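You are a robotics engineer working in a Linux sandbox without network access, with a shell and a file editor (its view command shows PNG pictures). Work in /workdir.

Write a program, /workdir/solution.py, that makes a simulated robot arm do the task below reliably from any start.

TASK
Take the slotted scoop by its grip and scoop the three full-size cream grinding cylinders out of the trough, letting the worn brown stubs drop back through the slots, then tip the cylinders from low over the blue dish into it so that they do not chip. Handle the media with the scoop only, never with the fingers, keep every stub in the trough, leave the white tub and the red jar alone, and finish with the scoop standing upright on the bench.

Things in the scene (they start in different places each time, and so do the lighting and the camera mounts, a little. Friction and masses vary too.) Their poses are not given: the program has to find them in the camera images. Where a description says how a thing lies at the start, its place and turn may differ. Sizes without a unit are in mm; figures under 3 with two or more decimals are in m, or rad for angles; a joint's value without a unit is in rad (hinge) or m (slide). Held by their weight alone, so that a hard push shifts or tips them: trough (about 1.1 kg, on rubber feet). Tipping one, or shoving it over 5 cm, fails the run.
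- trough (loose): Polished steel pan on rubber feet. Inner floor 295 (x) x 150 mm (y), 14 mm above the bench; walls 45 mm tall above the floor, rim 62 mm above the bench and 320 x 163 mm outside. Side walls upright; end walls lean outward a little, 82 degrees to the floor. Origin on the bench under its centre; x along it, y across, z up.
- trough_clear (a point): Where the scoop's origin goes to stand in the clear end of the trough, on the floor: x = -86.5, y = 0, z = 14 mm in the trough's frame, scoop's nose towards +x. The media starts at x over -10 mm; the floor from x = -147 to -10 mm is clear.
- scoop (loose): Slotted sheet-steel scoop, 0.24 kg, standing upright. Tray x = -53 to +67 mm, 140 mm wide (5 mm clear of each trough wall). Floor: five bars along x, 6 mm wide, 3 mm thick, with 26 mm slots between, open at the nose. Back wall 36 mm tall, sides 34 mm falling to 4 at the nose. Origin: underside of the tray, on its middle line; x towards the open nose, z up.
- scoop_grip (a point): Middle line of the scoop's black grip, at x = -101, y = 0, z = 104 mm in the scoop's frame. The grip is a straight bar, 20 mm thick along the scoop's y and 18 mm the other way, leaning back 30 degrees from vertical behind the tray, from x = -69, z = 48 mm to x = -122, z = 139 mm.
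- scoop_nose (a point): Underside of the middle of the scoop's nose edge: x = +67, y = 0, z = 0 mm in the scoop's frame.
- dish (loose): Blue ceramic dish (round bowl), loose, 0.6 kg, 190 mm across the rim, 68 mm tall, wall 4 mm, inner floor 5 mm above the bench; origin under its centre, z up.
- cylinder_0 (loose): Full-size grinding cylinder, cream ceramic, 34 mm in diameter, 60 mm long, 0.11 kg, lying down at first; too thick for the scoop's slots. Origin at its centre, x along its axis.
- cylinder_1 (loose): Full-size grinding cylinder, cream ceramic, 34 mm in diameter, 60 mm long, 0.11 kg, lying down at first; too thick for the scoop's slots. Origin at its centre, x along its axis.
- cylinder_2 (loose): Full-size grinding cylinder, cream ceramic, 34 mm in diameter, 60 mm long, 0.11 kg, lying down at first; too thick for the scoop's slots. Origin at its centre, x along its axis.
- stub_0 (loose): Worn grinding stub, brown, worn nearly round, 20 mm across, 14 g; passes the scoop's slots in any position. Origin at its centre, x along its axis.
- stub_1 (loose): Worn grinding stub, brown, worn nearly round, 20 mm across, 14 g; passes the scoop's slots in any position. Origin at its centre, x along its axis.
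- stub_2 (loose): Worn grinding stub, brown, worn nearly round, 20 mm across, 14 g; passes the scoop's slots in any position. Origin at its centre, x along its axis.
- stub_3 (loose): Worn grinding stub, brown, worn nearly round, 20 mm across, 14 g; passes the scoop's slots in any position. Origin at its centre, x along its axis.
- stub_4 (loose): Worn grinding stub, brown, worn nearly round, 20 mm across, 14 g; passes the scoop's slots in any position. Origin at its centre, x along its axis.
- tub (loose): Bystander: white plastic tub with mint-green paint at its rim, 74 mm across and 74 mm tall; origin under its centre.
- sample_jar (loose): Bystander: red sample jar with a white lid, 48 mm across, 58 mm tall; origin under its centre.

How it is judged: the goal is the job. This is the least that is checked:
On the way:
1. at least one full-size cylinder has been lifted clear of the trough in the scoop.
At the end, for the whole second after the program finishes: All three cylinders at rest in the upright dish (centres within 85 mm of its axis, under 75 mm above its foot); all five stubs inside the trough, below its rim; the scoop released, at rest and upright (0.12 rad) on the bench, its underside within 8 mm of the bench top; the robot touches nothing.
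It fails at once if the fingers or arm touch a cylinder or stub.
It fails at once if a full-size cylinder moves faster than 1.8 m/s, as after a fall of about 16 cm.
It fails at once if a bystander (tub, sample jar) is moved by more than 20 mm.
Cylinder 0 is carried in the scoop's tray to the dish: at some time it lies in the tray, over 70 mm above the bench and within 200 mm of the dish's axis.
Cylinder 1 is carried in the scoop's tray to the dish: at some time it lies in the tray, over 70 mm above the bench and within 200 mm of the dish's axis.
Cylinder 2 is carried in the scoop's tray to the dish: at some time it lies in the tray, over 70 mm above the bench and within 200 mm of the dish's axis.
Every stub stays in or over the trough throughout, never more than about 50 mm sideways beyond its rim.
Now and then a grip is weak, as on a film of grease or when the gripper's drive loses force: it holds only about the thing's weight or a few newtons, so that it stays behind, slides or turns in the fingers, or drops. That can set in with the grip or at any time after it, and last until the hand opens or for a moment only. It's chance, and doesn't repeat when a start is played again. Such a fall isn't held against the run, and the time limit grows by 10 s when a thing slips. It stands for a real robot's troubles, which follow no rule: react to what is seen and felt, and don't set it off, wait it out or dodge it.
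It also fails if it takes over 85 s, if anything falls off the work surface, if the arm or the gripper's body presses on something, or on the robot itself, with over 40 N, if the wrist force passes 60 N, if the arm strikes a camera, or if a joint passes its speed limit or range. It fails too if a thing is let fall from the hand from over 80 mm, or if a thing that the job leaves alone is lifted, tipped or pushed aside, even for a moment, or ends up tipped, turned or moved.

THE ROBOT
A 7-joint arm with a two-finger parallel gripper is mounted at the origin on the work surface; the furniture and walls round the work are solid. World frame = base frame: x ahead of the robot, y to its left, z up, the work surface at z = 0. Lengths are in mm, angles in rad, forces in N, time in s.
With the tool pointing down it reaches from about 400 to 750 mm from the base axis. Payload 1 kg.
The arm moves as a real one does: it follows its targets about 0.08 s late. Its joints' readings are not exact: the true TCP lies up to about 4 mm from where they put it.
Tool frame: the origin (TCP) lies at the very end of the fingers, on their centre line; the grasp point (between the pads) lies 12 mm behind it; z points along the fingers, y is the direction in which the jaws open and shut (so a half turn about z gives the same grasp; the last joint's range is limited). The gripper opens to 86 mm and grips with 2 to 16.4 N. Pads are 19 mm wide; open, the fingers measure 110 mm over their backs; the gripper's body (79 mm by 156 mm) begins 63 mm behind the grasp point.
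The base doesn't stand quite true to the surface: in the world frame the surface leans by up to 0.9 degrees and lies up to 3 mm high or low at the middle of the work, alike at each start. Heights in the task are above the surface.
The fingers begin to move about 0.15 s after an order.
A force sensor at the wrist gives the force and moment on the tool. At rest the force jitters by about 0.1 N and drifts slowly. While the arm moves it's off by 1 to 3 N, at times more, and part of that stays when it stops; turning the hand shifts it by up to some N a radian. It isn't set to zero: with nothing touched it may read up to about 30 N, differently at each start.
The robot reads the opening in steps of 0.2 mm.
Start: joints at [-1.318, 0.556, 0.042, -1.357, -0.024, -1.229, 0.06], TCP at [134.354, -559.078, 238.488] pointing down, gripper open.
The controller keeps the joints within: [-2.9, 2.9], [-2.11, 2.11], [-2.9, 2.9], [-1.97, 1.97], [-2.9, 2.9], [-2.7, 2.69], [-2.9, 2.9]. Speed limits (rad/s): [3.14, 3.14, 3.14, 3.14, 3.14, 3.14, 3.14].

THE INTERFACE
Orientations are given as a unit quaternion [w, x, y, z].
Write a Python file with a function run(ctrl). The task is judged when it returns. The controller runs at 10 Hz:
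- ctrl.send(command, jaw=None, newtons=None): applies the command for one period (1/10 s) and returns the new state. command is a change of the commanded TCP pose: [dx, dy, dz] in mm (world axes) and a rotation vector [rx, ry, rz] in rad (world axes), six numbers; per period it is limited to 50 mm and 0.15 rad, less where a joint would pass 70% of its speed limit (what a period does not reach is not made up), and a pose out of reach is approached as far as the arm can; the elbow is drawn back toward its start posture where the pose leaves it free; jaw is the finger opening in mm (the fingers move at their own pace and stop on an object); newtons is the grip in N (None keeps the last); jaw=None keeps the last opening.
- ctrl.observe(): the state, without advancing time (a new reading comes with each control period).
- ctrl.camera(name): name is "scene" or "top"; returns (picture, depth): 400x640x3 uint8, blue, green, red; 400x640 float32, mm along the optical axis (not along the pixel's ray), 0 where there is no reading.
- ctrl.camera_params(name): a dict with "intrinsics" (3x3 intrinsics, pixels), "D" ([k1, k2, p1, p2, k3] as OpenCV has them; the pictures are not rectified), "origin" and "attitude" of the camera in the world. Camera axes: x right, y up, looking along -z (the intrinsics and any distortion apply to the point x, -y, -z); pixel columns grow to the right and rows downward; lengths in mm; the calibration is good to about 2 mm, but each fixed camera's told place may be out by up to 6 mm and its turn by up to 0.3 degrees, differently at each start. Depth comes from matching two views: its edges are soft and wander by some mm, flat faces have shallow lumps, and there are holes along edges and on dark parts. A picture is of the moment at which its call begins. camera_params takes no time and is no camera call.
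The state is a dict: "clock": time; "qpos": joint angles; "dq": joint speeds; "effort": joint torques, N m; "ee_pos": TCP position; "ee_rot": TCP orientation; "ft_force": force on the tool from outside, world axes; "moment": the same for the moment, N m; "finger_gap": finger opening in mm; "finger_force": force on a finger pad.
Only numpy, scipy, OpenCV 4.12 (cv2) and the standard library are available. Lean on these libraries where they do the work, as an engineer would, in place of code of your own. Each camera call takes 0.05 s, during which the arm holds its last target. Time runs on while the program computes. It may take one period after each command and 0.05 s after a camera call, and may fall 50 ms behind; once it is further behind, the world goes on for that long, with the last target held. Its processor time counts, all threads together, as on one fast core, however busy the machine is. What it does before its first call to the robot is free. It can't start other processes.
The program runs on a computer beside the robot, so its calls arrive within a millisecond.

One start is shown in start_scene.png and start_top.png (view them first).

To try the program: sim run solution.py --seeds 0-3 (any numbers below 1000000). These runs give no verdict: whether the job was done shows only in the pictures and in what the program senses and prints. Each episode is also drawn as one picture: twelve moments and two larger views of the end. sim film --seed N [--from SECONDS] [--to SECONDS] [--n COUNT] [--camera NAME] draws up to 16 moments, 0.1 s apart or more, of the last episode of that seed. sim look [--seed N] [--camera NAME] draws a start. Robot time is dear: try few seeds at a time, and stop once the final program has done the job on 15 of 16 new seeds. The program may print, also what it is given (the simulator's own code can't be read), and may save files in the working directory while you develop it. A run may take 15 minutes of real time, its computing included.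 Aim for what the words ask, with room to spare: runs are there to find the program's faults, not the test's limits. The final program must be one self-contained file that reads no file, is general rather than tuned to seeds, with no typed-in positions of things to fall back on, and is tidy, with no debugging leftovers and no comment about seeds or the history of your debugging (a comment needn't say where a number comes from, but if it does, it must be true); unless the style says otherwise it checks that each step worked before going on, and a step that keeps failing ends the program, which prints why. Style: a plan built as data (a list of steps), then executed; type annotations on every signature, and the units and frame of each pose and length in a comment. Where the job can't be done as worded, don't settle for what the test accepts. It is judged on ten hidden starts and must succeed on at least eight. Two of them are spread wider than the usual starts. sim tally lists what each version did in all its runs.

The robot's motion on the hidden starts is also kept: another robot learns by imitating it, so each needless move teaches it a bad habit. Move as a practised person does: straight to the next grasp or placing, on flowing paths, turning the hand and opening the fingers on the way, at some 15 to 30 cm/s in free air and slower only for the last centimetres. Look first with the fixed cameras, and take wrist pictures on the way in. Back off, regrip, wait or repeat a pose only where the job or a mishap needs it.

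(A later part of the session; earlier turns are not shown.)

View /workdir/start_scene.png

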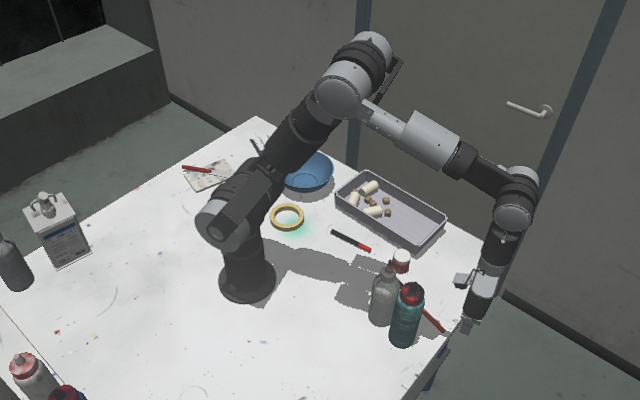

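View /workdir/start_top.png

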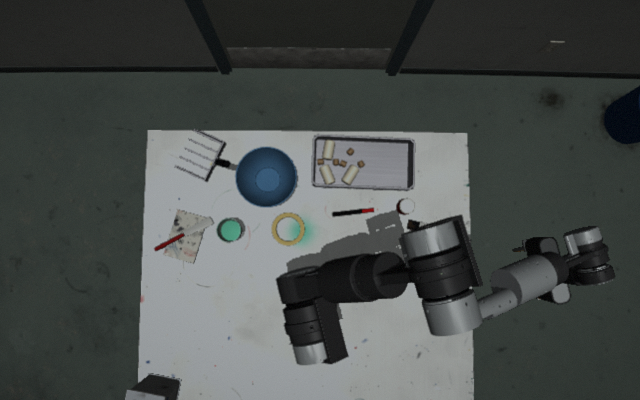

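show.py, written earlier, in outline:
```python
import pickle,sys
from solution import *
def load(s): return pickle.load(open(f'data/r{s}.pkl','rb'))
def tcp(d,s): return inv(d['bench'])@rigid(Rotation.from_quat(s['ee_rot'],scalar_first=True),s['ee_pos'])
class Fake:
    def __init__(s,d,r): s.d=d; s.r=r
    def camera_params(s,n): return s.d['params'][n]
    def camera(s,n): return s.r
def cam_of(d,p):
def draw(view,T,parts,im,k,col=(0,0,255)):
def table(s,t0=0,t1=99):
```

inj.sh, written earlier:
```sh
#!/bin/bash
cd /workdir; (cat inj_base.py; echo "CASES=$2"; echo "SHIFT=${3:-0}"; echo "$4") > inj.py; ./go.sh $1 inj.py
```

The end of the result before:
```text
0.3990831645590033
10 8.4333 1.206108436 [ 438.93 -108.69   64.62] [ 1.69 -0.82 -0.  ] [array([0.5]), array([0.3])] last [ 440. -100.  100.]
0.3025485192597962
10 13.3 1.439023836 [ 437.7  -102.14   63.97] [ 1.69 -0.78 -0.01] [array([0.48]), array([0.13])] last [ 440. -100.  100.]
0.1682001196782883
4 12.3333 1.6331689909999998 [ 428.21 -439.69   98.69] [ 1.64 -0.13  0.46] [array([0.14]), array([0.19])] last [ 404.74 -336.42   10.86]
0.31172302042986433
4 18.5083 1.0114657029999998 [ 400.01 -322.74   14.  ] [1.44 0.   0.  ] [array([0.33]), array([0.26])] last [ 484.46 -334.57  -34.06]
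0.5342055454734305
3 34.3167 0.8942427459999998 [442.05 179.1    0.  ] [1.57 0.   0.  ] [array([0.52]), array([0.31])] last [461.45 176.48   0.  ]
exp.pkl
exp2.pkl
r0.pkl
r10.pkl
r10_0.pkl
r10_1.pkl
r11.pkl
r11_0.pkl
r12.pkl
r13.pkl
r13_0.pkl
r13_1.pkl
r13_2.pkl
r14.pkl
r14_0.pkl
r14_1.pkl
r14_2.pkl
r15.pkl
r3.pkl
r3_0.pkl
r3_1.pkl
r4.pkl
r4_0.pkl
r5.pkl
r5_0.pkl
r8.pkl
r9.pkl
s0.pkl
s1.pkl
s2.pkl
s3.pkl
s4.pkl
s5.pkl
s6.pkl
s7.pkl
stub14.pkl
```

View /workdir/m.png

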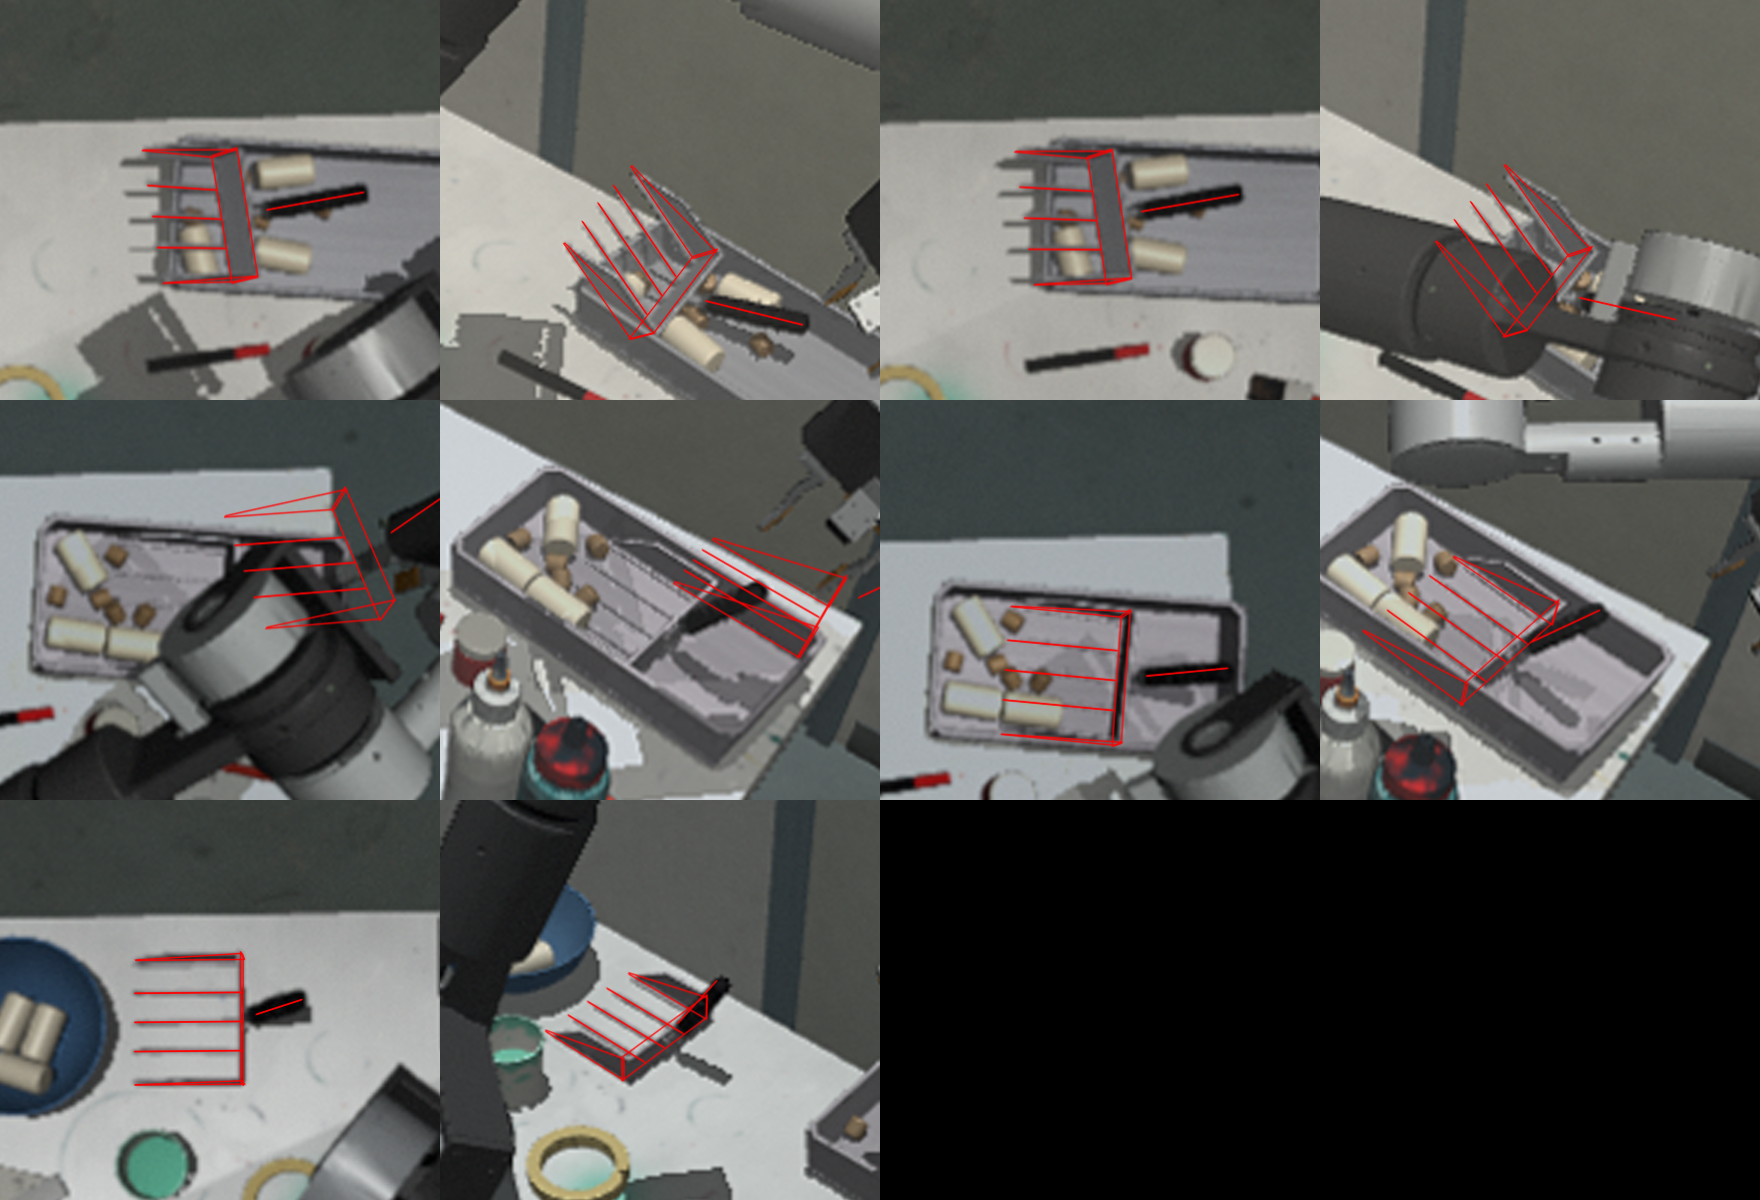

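```bash
cd /workdir && ./inj.sh 10 "[('enter',14,3,'drop'),('lift',12,3,'drop'),('park',6,3,'drop')]" 0; tail -2 out.txt; sim film --seed 10 --from 9 --to 24 --n 16 --camera scene
```

```text
seed 10: ran (52.01 s, 3.31 s of it while the program computed)
  peaks : {'wrist_N': 12.65, 'joint_speed': 0.6}
    INJECT ('enter', 14, 3, 'drop') at 6.3
    6.5 s, enter the trough: the grip gave way
    6.9 s, put the slipping scoop down: the scoop fell from the fingers
    14.9 s, grasp the scoop: the scoop was taken up askew
    INJECT ('lift', 12, 3, 'drop') at 35.2
    35.4 s, lift the load: the grip gave way
    INJECT ('park', 6, 3, 'drop') at 46.7
    46.9 s, park the scoop: the grip gave way
    47.3 s, park the scoop: the scoop fell from the fingers
    Done: the load is in the dish and the scoop stands on the bench.
    lean 0.00 floor 14.0 wall 145.0 lane 0.0 rec 2098_228_14208 gap 17.9..26.3 q4 -1.91..-1.10 q7 -0.80..1.32 q3 -0.31..0.49
1 run
seed 10 drawn, picture: /workdir/pics/film_36_10.png
1 run
picture: /workdir/pics/part_7_10.png
```

View /workdir/pics/film_36_10.png

```bash
cd /workdir && python3 -c "
from show import *
table(10,14,21.5); table(10,35,39.5)" | cut -c1-130
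```

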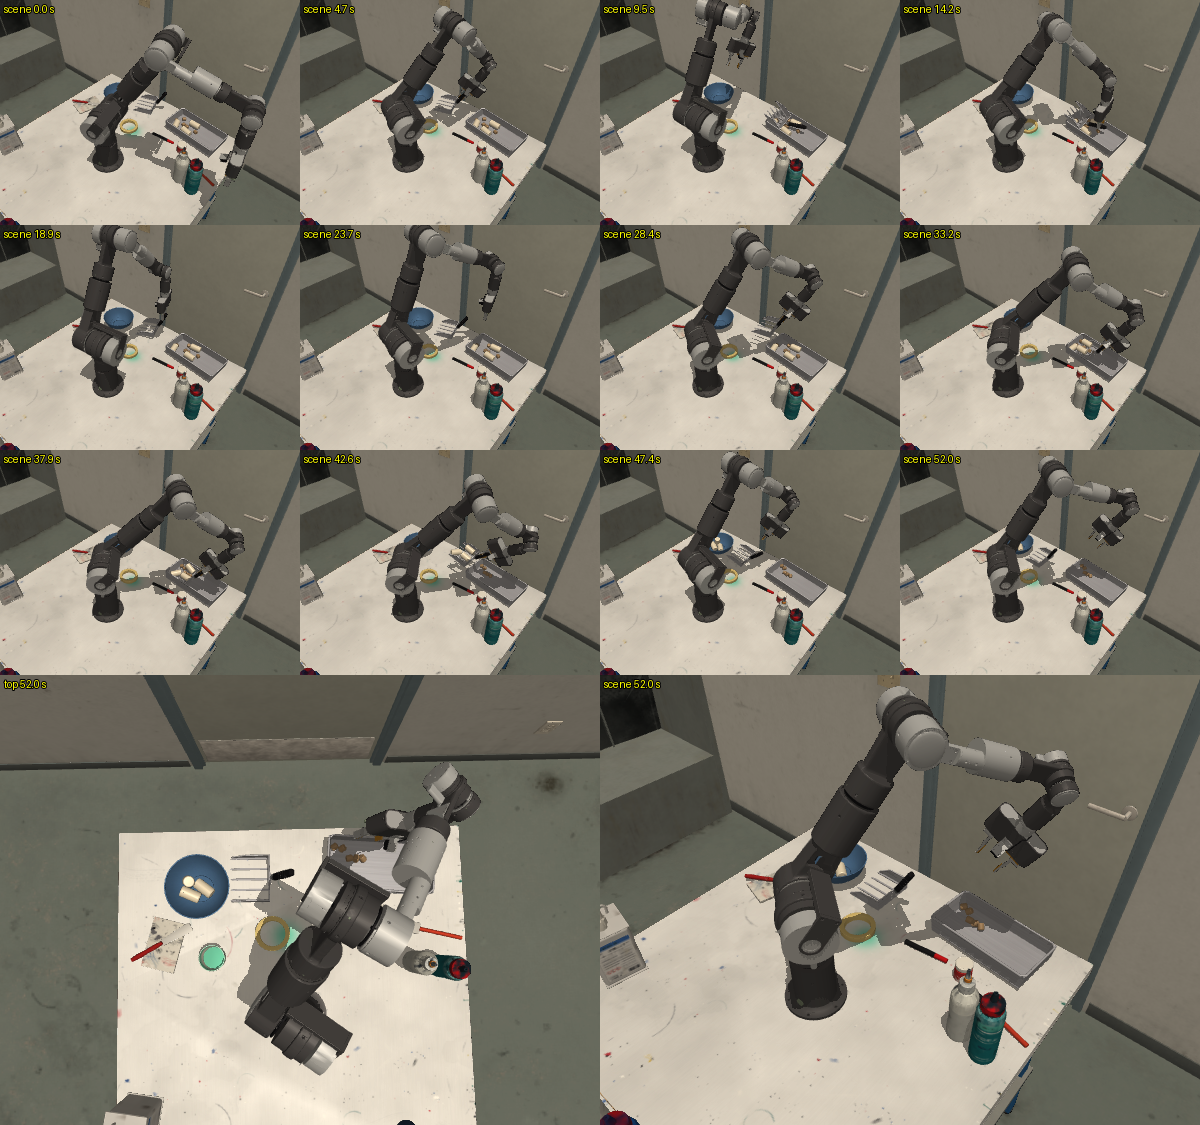

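```text
14.00 grasp        [156.4  15.3 -21.9] [0.2 0.  0. ] F [10.6 -0.6  4.5] M [ 0.18  0.07 -0.32] 45.9 0.0
14.10 grasp        [156.8  15.3 -31.4] [0.2 0.  0. ] F [ 9.2 -1.3  5. ] M [ 0.18  0.08 -0.32] 45.9 0.0
14.20 grasp        [157.   15.4 -38.6] [0.2 0.  0. ] F [ 9.3 -1.   5.1] M [ 0.19  0.09 -0.32] 45.9 0.0
14.30 grasp        [157.5  15.4 -43.3] [0.2 0.  0. ] F [10.5 -0.6  5.5] M [ 0.18  0.08 -0.32] 45.9 0.0
14.40 grasp        [157.7  15.1 -45.3] [0.2 0.  0. ] F [ 9.7 -0.5  5.2] M [ 0.18  0.08 -0.31] 45.9 0.0
14.50 p/close_jaws [157.8  15.1 -46.2] [0.2 0.  0. ] F [ 9.3 -1.   5.2] M [ 0.18  0.08 -0.31] 45.9 0.0
14.60 p/close_jaws [158.4  15.9 -47.1] [ 0.2 -0.   0. ] F [ 9.5 -1.3  5.1] M [ 0.18  0.08 -0.32] 42.0 0.0
14.70 p/close_jaws [158.7  16.3 -47.8] [ 0.2 -0.   0. ] F [ 9.9 -0.8  5.1] M [ 0.18  0.08 -0.31] 26.3 0.0
14.80 p/close_jaws [158.6  17.1 -47.5] [ 0.2  -0.    0.01] F [ 9.6 -0.3  3.4] M [ 0.25  0.22 -0.26] 20.0 16.3
14.90 p/close_jaws [158.5  16.9 -46.4] [ 0.21 -0.    0.  ] F [ 9.4 -0.3  2.8] M [ 0.35  0.36 -0.2 ] 20.0 16.4
15.00 own/set_down [158.5  16.6 -45.2] [ 0.21 -0.    0.  ] F [9.1 0.5 2.5] M [ 0.47  0.38 -0.16] 20.0 16.4
15.10 own/set_down [158.3  16.  -43.3] [0.21 0.   0.  ] F [9.3 0.3 2.3] M [ 0.63  0.38 -0.13] 20.0 16.4
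15.20 own/set_down [159.  16. -38.] [ 0.2 -0.   0. ] F [9.5 0.8 3.1] M [ 0.51  0.39 -0.13] 20.0 16.4
15.30 own/set_down [160.7  17.2 -27.6] [ 0.2 -0.   0. ] F [9.5 1.8 1. ] M [ 0.46  0.27 -0.18] 20.0 16.4
15.40 own/set_down [160.9  17.  -12.2] [ 0.2 -0.   0. ] F [10.6  1.4  2.7] M [ 0.62  0.18 -0.12] 20.0 16.4
15.50 own/set_down [160.8  17.2   5.7] [ 0.2 -0.   0. ] F [11.7  1.3  2.4] M [ 0.73  0.13 -0.13] 20.0 16.4
15.60 own/set_down [160.6  17.2  24.5] [ 0.2 -0.   0. ] F [10.   1.5  2.2] M [ 0.78  0.18 -0.11] 20.1 16.4
15.70 own/set_down [160.1  17.2  43.5] [ 0.2 -0.   0. ] F [8.1 2.9 3.6] M [ 0.87  0.28 -0.12] 20.5 16.4
15.80 own/set_down [160.   14.6  62.5] [ 0.2 -0.  -0. ] F [ 9.2 -1.1  2.1] M [ 0.34  0.16 -0.28] 20.1 16.1
15.90 own/set_down [159.4  10.   82.2] [ 0.2   0.   -0.01] F [ 8.9 -1.8  2.4] M [ 0.09  0.34 -0.28] 20.0 16.4
16.00 own/set_down [159.   11.9 100.2] [ 0.2   0.   -0.01] F [ 7.9 -1.4  4.1] M [ 0.18  0.33 -0.31] 20.0 16.4
16.10 own/set_down [162.5  11.9 116.2] [ 0.2   0.   -0.01] F [ 7.6 -2.6  3.8] M [ 0.1   0.22 -0.35] 20.0 16.4
16.20 own/set_down [169.5  14.1 127. ] [ 0.2   0.01 -0.01] F [ 7.2 -1.   2.9] M [ 0.27  0.47 -0.31] 20.0 16.4
16.30 own/set_down [188.3  11.1 133.5] [ 0.22  0.01 -0.01] F [ 8.4 -2.2  3.2] M [-0.12  0.42 -0.36] 20.0 16.4
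16.40 own/set_down [214.6  16.9 135.2] [ 0.25  0.   -0.01] F [10.7 -0.2  3.1] M [ 0.27  0.21 -0.3 ] 20.0 16.4
16.50 own/set_down [239.6  20.1 134.4] [ 0.27  0.   -0.01] F [ 9.  -1.8  3. ] M [ 0.16  0.25 -0.33] 20.0 16.4
16.60 own/set_down [265.2  23.4 133.8] [ 0.29  0.   -0.01] F [10.3 -0.4  4.1] M [ 0.18  0.22 -0.31] 20.0 16.4
16.70 own/set_down [290.1  26.6 133.2] [ 0.31  0.   -0.01] F [10.  -0.1  4.8] M [ 0.17  0.25 -0.32] 20.0 16.4
16.80 own/set_down [315.1  29.7 132.6] [ 0.33  0.   -0.  ] F [12.3 -1.9  3.5] M [ 0.2   0.24 -0.33] 20.0 16.4
16.90 own/set_down [340.1  32.9 132.1] [ 0.35  0.   -0.  ] F [ 8.8 -0.6  3.4] M [ 0.18  0.25 -0.32] 20.0 16.4
17.00 own/set_down [365.   36.  131.4] [ 0.37  0.   -0.  ] F [ 9.6 -1.3  1.3] M [ 0.16  0.26 -0.33] 20.0 16.4
17.10 own/set_down [389.8  38.9 130.6] [ 0.39 -0.   -0.  ] F [10.6 -1.4  3.4] M [ 0.17  0.18 -0.31] 20.0 16.4
17.20 own/set_down [411.2  41.1 129.4] [ 0.41 -0.   -0.01] F [11.3 -0.8  3.9] M [ 0.18  0.13 -0.33] 20.0 16.4
17.30 own/set_down [425.9  41.2 124.6] [ 0.42  0.   -0.02] F [11.8 -0.1  4.5] M [ 0.1   0.06 -0.34] 20.0 16.4
17.40 own/set_down [431.1  44.5 110.1] [ 0.43  0.   -0.01] F [ 9.1 -1.4  5.2] M [ 0.18  0.18 -0.31] 20.0 16.4
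17.50 own/set_down [432.   46.3  94. ] [ 0.43  0.   -0.  ] F [10.4 -1.6  3.2] M [ 0.17  0.24 -0.33] 20.0 16.4
17.60 own/set_down [432.1  46.   78.9] [ 0.43  0.   -0.  ] F [ 8.5 -0.9  0.9] M [ 0.15  0.24 -0.33] 20.0 16.4
17.70 own/set_down [431.9  46.4  65.2] [0.43 0.   0.  ] F [8.7 0.8 2.5] M [ 0.16  0.25 -0.33] 20.0 16.4
17.80 own/set_down [432.8  46.6  54.9] [0.43 0.   0.  ] F [ 9.3 -1.3  2.7] M [ 0.15  0.25 -0.33] 20.0 16.4
17.90 t_down/stand [433.3  47.3  47.8] [ 0.43 -0.    0.  ] F [ 9.  -1.6  2.3] M [ 0.16  0.22 -0.32] 20.0 16.4
18.00 t_down/stand [431.8  46.9  43.6] [0.43 0.   0.  ] F [ 9.2 -1.5  2.8] M [ 0.14  0.28 -0.32] 20.0 16.4
18.10 t_down/stand [431.6  46.7  40.8] [0.43 0.   0.  ] F [ 9.3 -0.7  2.9] M [ 0.14  0.27 -0.33] 20.0 16.4
18.20 t_down/stand [431.8  46.8  38.1] [0.43 0.   0.  ] F [ 8.5 -1.5  2.8] M [ 0.15  0.25 -0.32] 20.0 16.4
18.30 t_down/stand [431.7  46.9  35.4] [ 0.43 -0.    0.  ] F [ 9.2 -0.8  2.8] M [ 0.14  0.26 -0.33] 20.0 16.4
18.40 t_down/stand [431.6  46.9  32.6] [ 0.43 -0.    0.  ] F [ 9.6 -1.   2.7] M [ 0.15  0.25 -0.32] 20.0 16.4
18.50 t_down/stand [431.7  46.8  30. ] [ 0.43 -0.    0.  ] F [ 8.6 -0.9  2.3] M [ 0.13  0.26 -0.32] 20.0 16.4
18.60 t_down/stand [431.7  46.7  27.3] [ 0.43 -0.    0.  ] F [ 9.6 -0.6  1.9] M [ 0.13  0.26 -0.32] 20.0 16.4
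18.70 t_down/stand [431.8  46.7  24.6] [ 0.43 -0.    0.  ] F [ 9.3 -1.   2.3] M [ 0.14  0.25 -0.32] 20.0 16.4
18.80 t_down/stand [431.8  46.6  22. ] [ 0.43 -0.    0.  ] F [ 9.  -0.8  2. ] M [ 0.15  0.25 -0.31] 20.0 16.4
18.90 t_down/stand [431.9  46.5  19.3] [ 0.43 -0.    0.  ] F [ 9.5 -0.4  3. ] M [ 0.14  0.26 -0.32] 20.0 16.4
19.00 t_down/stand [431.9  46.5  16.6] [ 0.43 -0.    0.  ] F [ 9.3 -1.2  2.6] M [ 0.15  0.25 -0.33] 20.0 16.4
19.10 t_down/stand [431.8  46.4  13.9] [0.43 0.   0.  ] F [ 9.1 -0.8  3.3] M [ 0.17  0.25 -0.32] 20.0 16.4
19.20 t_down/stand [431.5  46.   11.7] [ 0.43  0.   -0.  ] F [ 8.7 -0.8  5.3] M [ 0.38  0.14 -0.3 ] 20.0 16.4
19.30 t_down/stand [431.5  45.6   8.9] [ 0.42  0.   -0.  ] F [ 8.9 -1.   6. ] M [ 0.35  0.14 -0.31] 20.0 16.4
19.40 t_down/stand [432.   46.2   5.8] [ 0.43 -0.   -0.  ] F [ 8.5 -1.5  6. ] M [ 0.34  0.12 -0.3 ] 20.0 16.4
19.50 t_down/stand [432.1  46.4   2.8] [ 0.43 -0.    0.  ] F [ 8.4 -1.6  5.9] M [ 0.35  0.12 -0.3 ] 20.0 16.4
19.60 wn/open_jaws [432.3  47.    1. ] [ 0.42 -0.    0.  ] F [ 9.1 -1.1  4.7] M [ 0.32  0.07 -0.35] 20.0 16.4
19.70 wn/open_jaws [432.8  46.4   1.5] [ 0.43 -0.   -0.  ] F [10.  -1.3  5.9] M [ 0.2   0.09 -0.33] 23.9 0.0
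19.80 wn/open_jaws [432.   47.6   1.4] [ 0.43 -0.    0.  ] F [ 9.2 -0.1  5.6] M [ 0.23  0.13 -0.33] 39.4 0.0
19.90 refind       [431.7  48.3   1.6] [ 0.43 -0.    0.  ] F [ 9.1 -1.2  5.7] M [ 0.19  0.11 -0.33] 45.2 0.0
20.00 refind       [431.2  51.1   2.6] [ 0.43 -0.    0.01] F [ 7.7 -0.9  4.5] M [ 0.19  0.12 -0.32] 45.9 0.0
20.10 refind       [431.3  50.4  10.1] [ 0.43 -0.    0.01] F [ 9.5 -0.9  3. ] M [ 0.2   0.12 -0.33] 45.9 0.0
20.20 refind       [432.2  47.3  23.2] [ 0.43 -0.    0.  ] F [ 8.8 -1.1  5.3] M [ 0.19  0.11 -0.33] 45.9 0.0
20.30 refind       [433.   46.4  37.8] [ 0.43 -0.   -0.  ] F [10.  -1.3  4.4] M [ 0.19  0.11 -0.32] 45.9 0.0
20.40 refind       [433.7  46.2  52.6] [ 0.42 -0.   -0.  ] F [10.  -1.2  4.9] M [ 0.19  0.11 -0.33] 45.9 0.0
20.50 refind       [433.5  46.3  67. ] [ 0.43 -0.   -0.  ] F [ 9.3 -2.4  5.8] M [ 0.21  0.13 -0.35] 45.9 0.0
20.60 refind       [433.4  46.5  81.5] [ 0.43 -0.   -0.  ] F [ 9.1 -0.7  5.3] M [ 0.2   0.12 -0.31] 45.9 0.0
20.70 refind       [433.   46.6  96.5] [ 0.42 -0.   -0.  ] F [ 8.8 -2.   4.4] M [ 0.19  0.13 -0.33] 45.9 0.0
20.80 refind       [432.9  46.5 112.1] [ 0.42 -0.   -0.  ] F [ 8.1 -2.3  4.3] M [ 0.2   0.13 -0.32] 45.9 0.0
20.90 refind       [431.9  45.2 126.7] [ 0.42 -0.   -0.  ] F [ 9.6 -0.8  5.3] M [ 0.21  0.04 -0.32] 45.9 0.0
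21.00 refind       [421.5  39.5 136.9] [ 0.4 -0.  -0. ] F [10.6 -1.2  7.1] M [ 0.21  0.03 -0.32] 45.9 0.0
21.10 refind       [400.4  30.6 140.9] [ 0.35  0.   -0.  ] F [ 9.3 -1.3  8.2] M [ 0.19  0.09 -0.32] 45.9 0.0
21.20 refind       [377.3  21.6 143.1] [ 0.3  0.  -0. ] F [ 8.4 -0.8  5. ] M [ 0.2   0.08 -0.33] 45.9 0.0
21.30 refind       [352.6  12.4 144.9] [ 0.24  0.   -0.01] F [10.3 -1.5  6.5] M [ 0.18  0.11 -0.33] 45.9 0.0
21.40 refind       [327.8   5.  145.1] [ 0.19  0.   -0.01] F [ 9.2 -0.9  5.3] M [ 0.17  0.08 -0.31] 45.9 0.0
21.50 refind       [303.3  -0.7 144.7] [ 0.13  0.   -0.01] F [10.1 -2.2  2.4] M [ 0.18  0.1  -0.3 ] 45.9 0.0
35.09 lift         [150.4  -0.4  60.3] [-0.   -0.38  0.  ] F [ 6.7 -2.5  5.5] M [-0.1   0.95 -0.25] 18.2 16.5
35.19 lift         [149.9  -0.1  62.4] [-0.  -0.4  0. ] F [ 7.7 -1.9  4.4] M [-0.1   1.16 -0.3 ] 18.2 16.6
35.29 lift         [151.4   0.2  63.7] [ 0.  -0.4  0. ] F [ 9.1 -1.4  2.5] M [ 0.14  1.34 -0.07] 18.6 16.8
35.39 lift         [154.1  -0.8  67.4] [-0.   -0.38 -0.  ] F [13.3 -1.7  5.7] M [ 0.1   0.24 -0.17] 22.2 0.5
35.49 own/set_down [155.8  -4.2  71.7] [ 0.01 -0.35 -0.01] F [ 9.1 -4.1  7.8] M [ 0.26  0.57 -0.11] 25.6 3.3
35.59 own/set_down [153.3   0.5  67.3] [-0.   -0.36  0.  ] F [ 6.  -0.   4.7] M [ 0.2   0.6  -0.07] 26.0 0.8
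35.69 t_down/stand [153.8   0.2  63.5] [-0.01 -0.33  0.  ] F [11.6 -0.6  1.9] M [ 0.22  1.62 -0.02] 22.4 15.6
35.79 t_down/stand [154.9  -1.2  61.1] [-0.   -0.28 -0.  ] F [ 8.6 -2.7 -1.7] M [ 0.13  1.8  -0.14] 20.5 15.8
35.89 t_down/stand [155.6  -1.1  61.2] [ 0.   -0.23 -0.  ] F [ 8.3 -1.8 -0.3] M [ 0.12  1.69 -0.11] 20.3 15.8
35.99 t_down/stand [156.2  -0.6  58.3] [ 0.  -0.2 -0. ] F [ 9.7 -1.6  0.4] M [ 0.11  1.59 -0.14] 20.3 15.9
36.09 t_down/stand [154.5   0.1  51.4] [-0.   -0.17  0.  ] F [ 9.2 -2.4  0.1] M [ 0.07  1.66 -0.18] 20.3 15.9
36.19 t_down/stand [152.5   1.6  44.2] [-0.   -0.15  0.  ] F [ 9.9 -1.   0.2] M [ 0.18  1.67 -0.07] 20.3 15.9
36.29 t_down/stand [151.7   0.7  38.6] [-0.   -0.13  0.  ] F [ 8.9 -1.  -0.3] M [ 0.1   1.68 -0.16] 20.3 15.9
36.39 t_down/stand [152.2   0.2  36.2] [ 0.   -0.12  0.  ] F [ 9.4 -2.1  1.5] M [ 0.08  1.21 -0.16] 20.0 15.6
36.49 t_down/stand [150.7  -0.7  33.5] [-0.   -0.12 -0.  ] F [ 9.1 -1.8  1.1] M [ 0.13  1.15 -0.19] 20.0 15.6
36.59 t_down/stand [149.9  -1.3  32.2] [-0.   -0.11 -0.  ] F [ 7.  -2.5  8.2] M [ 0.28  0.52 -0.19] 19.8 15.1
36.69 ip/open_jaws [148.8  -1.5  30.8] [-0.   -0.11 -0.  ] F [ 7.1 -2.   9.5] M [ 0.13  0.4  -0.19] 19.3 15.3
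36.79 ip/open_jaws [150.7  -0.6  31.4] [-0.   -0.11 -0.  ] F [10.1 -2.2  6. ] M [ 0.09  0.35 -0.18] 23.2 0.0
36.89 _down/regrip [150.6   0.   30.6] [-0.   -0.11  0.  ] F [ 8.8 -1.3  4.9] M [ 0.12  0.54 -0.16] 30.8 0.0
36.99 _down/regrip [149.3   0.8  27.5] [-0.  -0.1  0. ] F [ 8.2 -1.3  4.1] M [ 0.11  0.59 -0.17] 31.8 0.0
37.09 _down/regrip [147.4   0.6  24.1] [-0.   -0.08  0.  ] F [ 8.  -2.4  4.9] M [ 0.11  0.55 -0.16] 32.0 0.0
37.19 _down/regrip [145.6  -0.2  20.9] [-0.   -0.05  0.  ] F [ 8.3 -2.4  4.9] M [ 0.12  0.5  -0.16] 32.0 0.0
37.29 _down/regrip [144.4  -0.5  17.9] [ 0.   -0.02 -0.  ] F [ 9.2 -1.1  6.2] M [ 0.11  0.45 -0.15] 32.0 0.0
37.39 _down/regrip [142.7  -0.3  15.4] [ 0. -0. -0.] F [ 9.2 -1.7  5.5] M [ 0.12  0.45 -0.15] 32.0 0.0
37.49 p/close_jaws [141.1   0.   13.9] [ 0.  0. -0.] F [ 8.5 -1.7  5.3] M [ 0.12  0.48 -0.15] 32.0 0.0
37.59 p/close_jaws [140.3   0.1  13.6] [-0.  0. -0.] F [ 8.7 -1.3  4.8] M [ 0.12  0.49 -0.16] 28.0 0.0
37.69 p/close_jaws [141.   -0.1  13.9] [-0.  0. -0.] F [ 9.5 -1.9  5. ] M [ 0.11  0.32 -0.17] 17.9 16.4
37.79 p/close_jaws [141.   -0.1  13.9] [-0.  0. -0.] F [ 9.7 -1.7  5.4] M [ 0.06  0.31 -0.19] 17.9 16.4
37.89 sweep        [141.   -0.1  13.9] [-0.  0. -0.] F [ 9.5 -1.7  5.4] M [ 0.08  0.33 -0.19] 17.9 16.4
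37.99 sweep        [140.9  -0.1  13.8] [-0.  0. -0.] F [ 9.7 -1.6  7.1] M [ 0.08  0.09 -0.18] 17.9 16.4
38.09 sweep        [140.7  -0.2  13.2] [-0.    0.01 -0.  ] F [ 6.9 -1.7 12.3] M [ 0.06 -0.2  -0.18] 17.9 16.4
38.19 sweep        [141.3  -0.   12.1] [-0.    0.01 -0.  ] F [ 5.9 -1.9  9.8] M [ 0.07  0.04 -0.2 ] 18.1 16.6
38.29 sweep        [144.2   0.   11.1] [-0.    0.02 -0.  ] F [ 3.9 -2.1  8.4] M [ 0.04  0.42 -0.16] 18.1 16.7
38.39 sweep        [144.7  -0.5  11.3] [-0.    0.03 -0.  ] F [ 0.9 -2.4 11.1] M [ 0.08  0.8  -0.07] 18.1 16.6
38.49 sweep        [145.   -1.1  11.2] [-0.    0.04 -0.01] F [-1.4 -1.5 11.8] M [ 0.13  1.2  -0.06] 18.1 16.5
38.59 lift         [145.6  -1.4  11.8] [-0.    0.05 -0.01] F [-0.5 -1.8 11.8] M [0.23 1.29 0.03] 18.1 16.4
38.69 lift         [145.4  -0.6  12.6] [-0.    0.04 -0.  ] F [ 5.3 -2.2  5.3] M [ 0.08  0.83 -0.14] 17.9 16.3
38.79 lift         [146.2   0.5  14.4] [ 0.    0.02 -0.  ] F [ 7.3 -1.7  4.5] M [-0.03  1.26 -0.24] 17.9 16.4
38.89 lift         [146.7   1.5  16.7] [ 0.   -0.02  0.  ] F [ 7.1 -2.2  3.8] M [-0.08  1.39 -0.21] 17.9 16.5
38.99 lift         [146.8   2.   22.7] [ 0.   -0.07  0.  ] F [ 8.8 -1.1  4.8] M [ 0.01  1.04 -0.13] 17.9 16.4
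39.09 lift         [146.5   1.8  29.5] [ 0.   -0.12  0.  ] F [ 7.8 -0.9  7.4] M [-0.01  0.84 -0.13] 17.9 16.4
39.19 lift         [145.9   1.3  36.4] [-0.   -0.18  0.  ] F [ 6.9 -1.8  7.6] M [-0.01  0.73 -0.14] 17.9 16.4
39.29 lift         [146.1   0.8  43.3] [-0.   -0.24  0.  ] F [ 6.6 -0.8  7.5] M [-0.04  0.65 -0.16] 17.9 16.4
39.39 lift         [147.1   0.5  50.1] [-0.  -0.3  0. ] F [ 7.6 -1.4  7.9] M [-0.06  0.55 -0.17] 17.9 16.4
39.49 lift         [147.6   0.3  56. ] [-0.   -0.35  0.  ] F [ 7.  -1.8  8.1] M [-0.12  0.48 -0.21] 17.9 16.4
```

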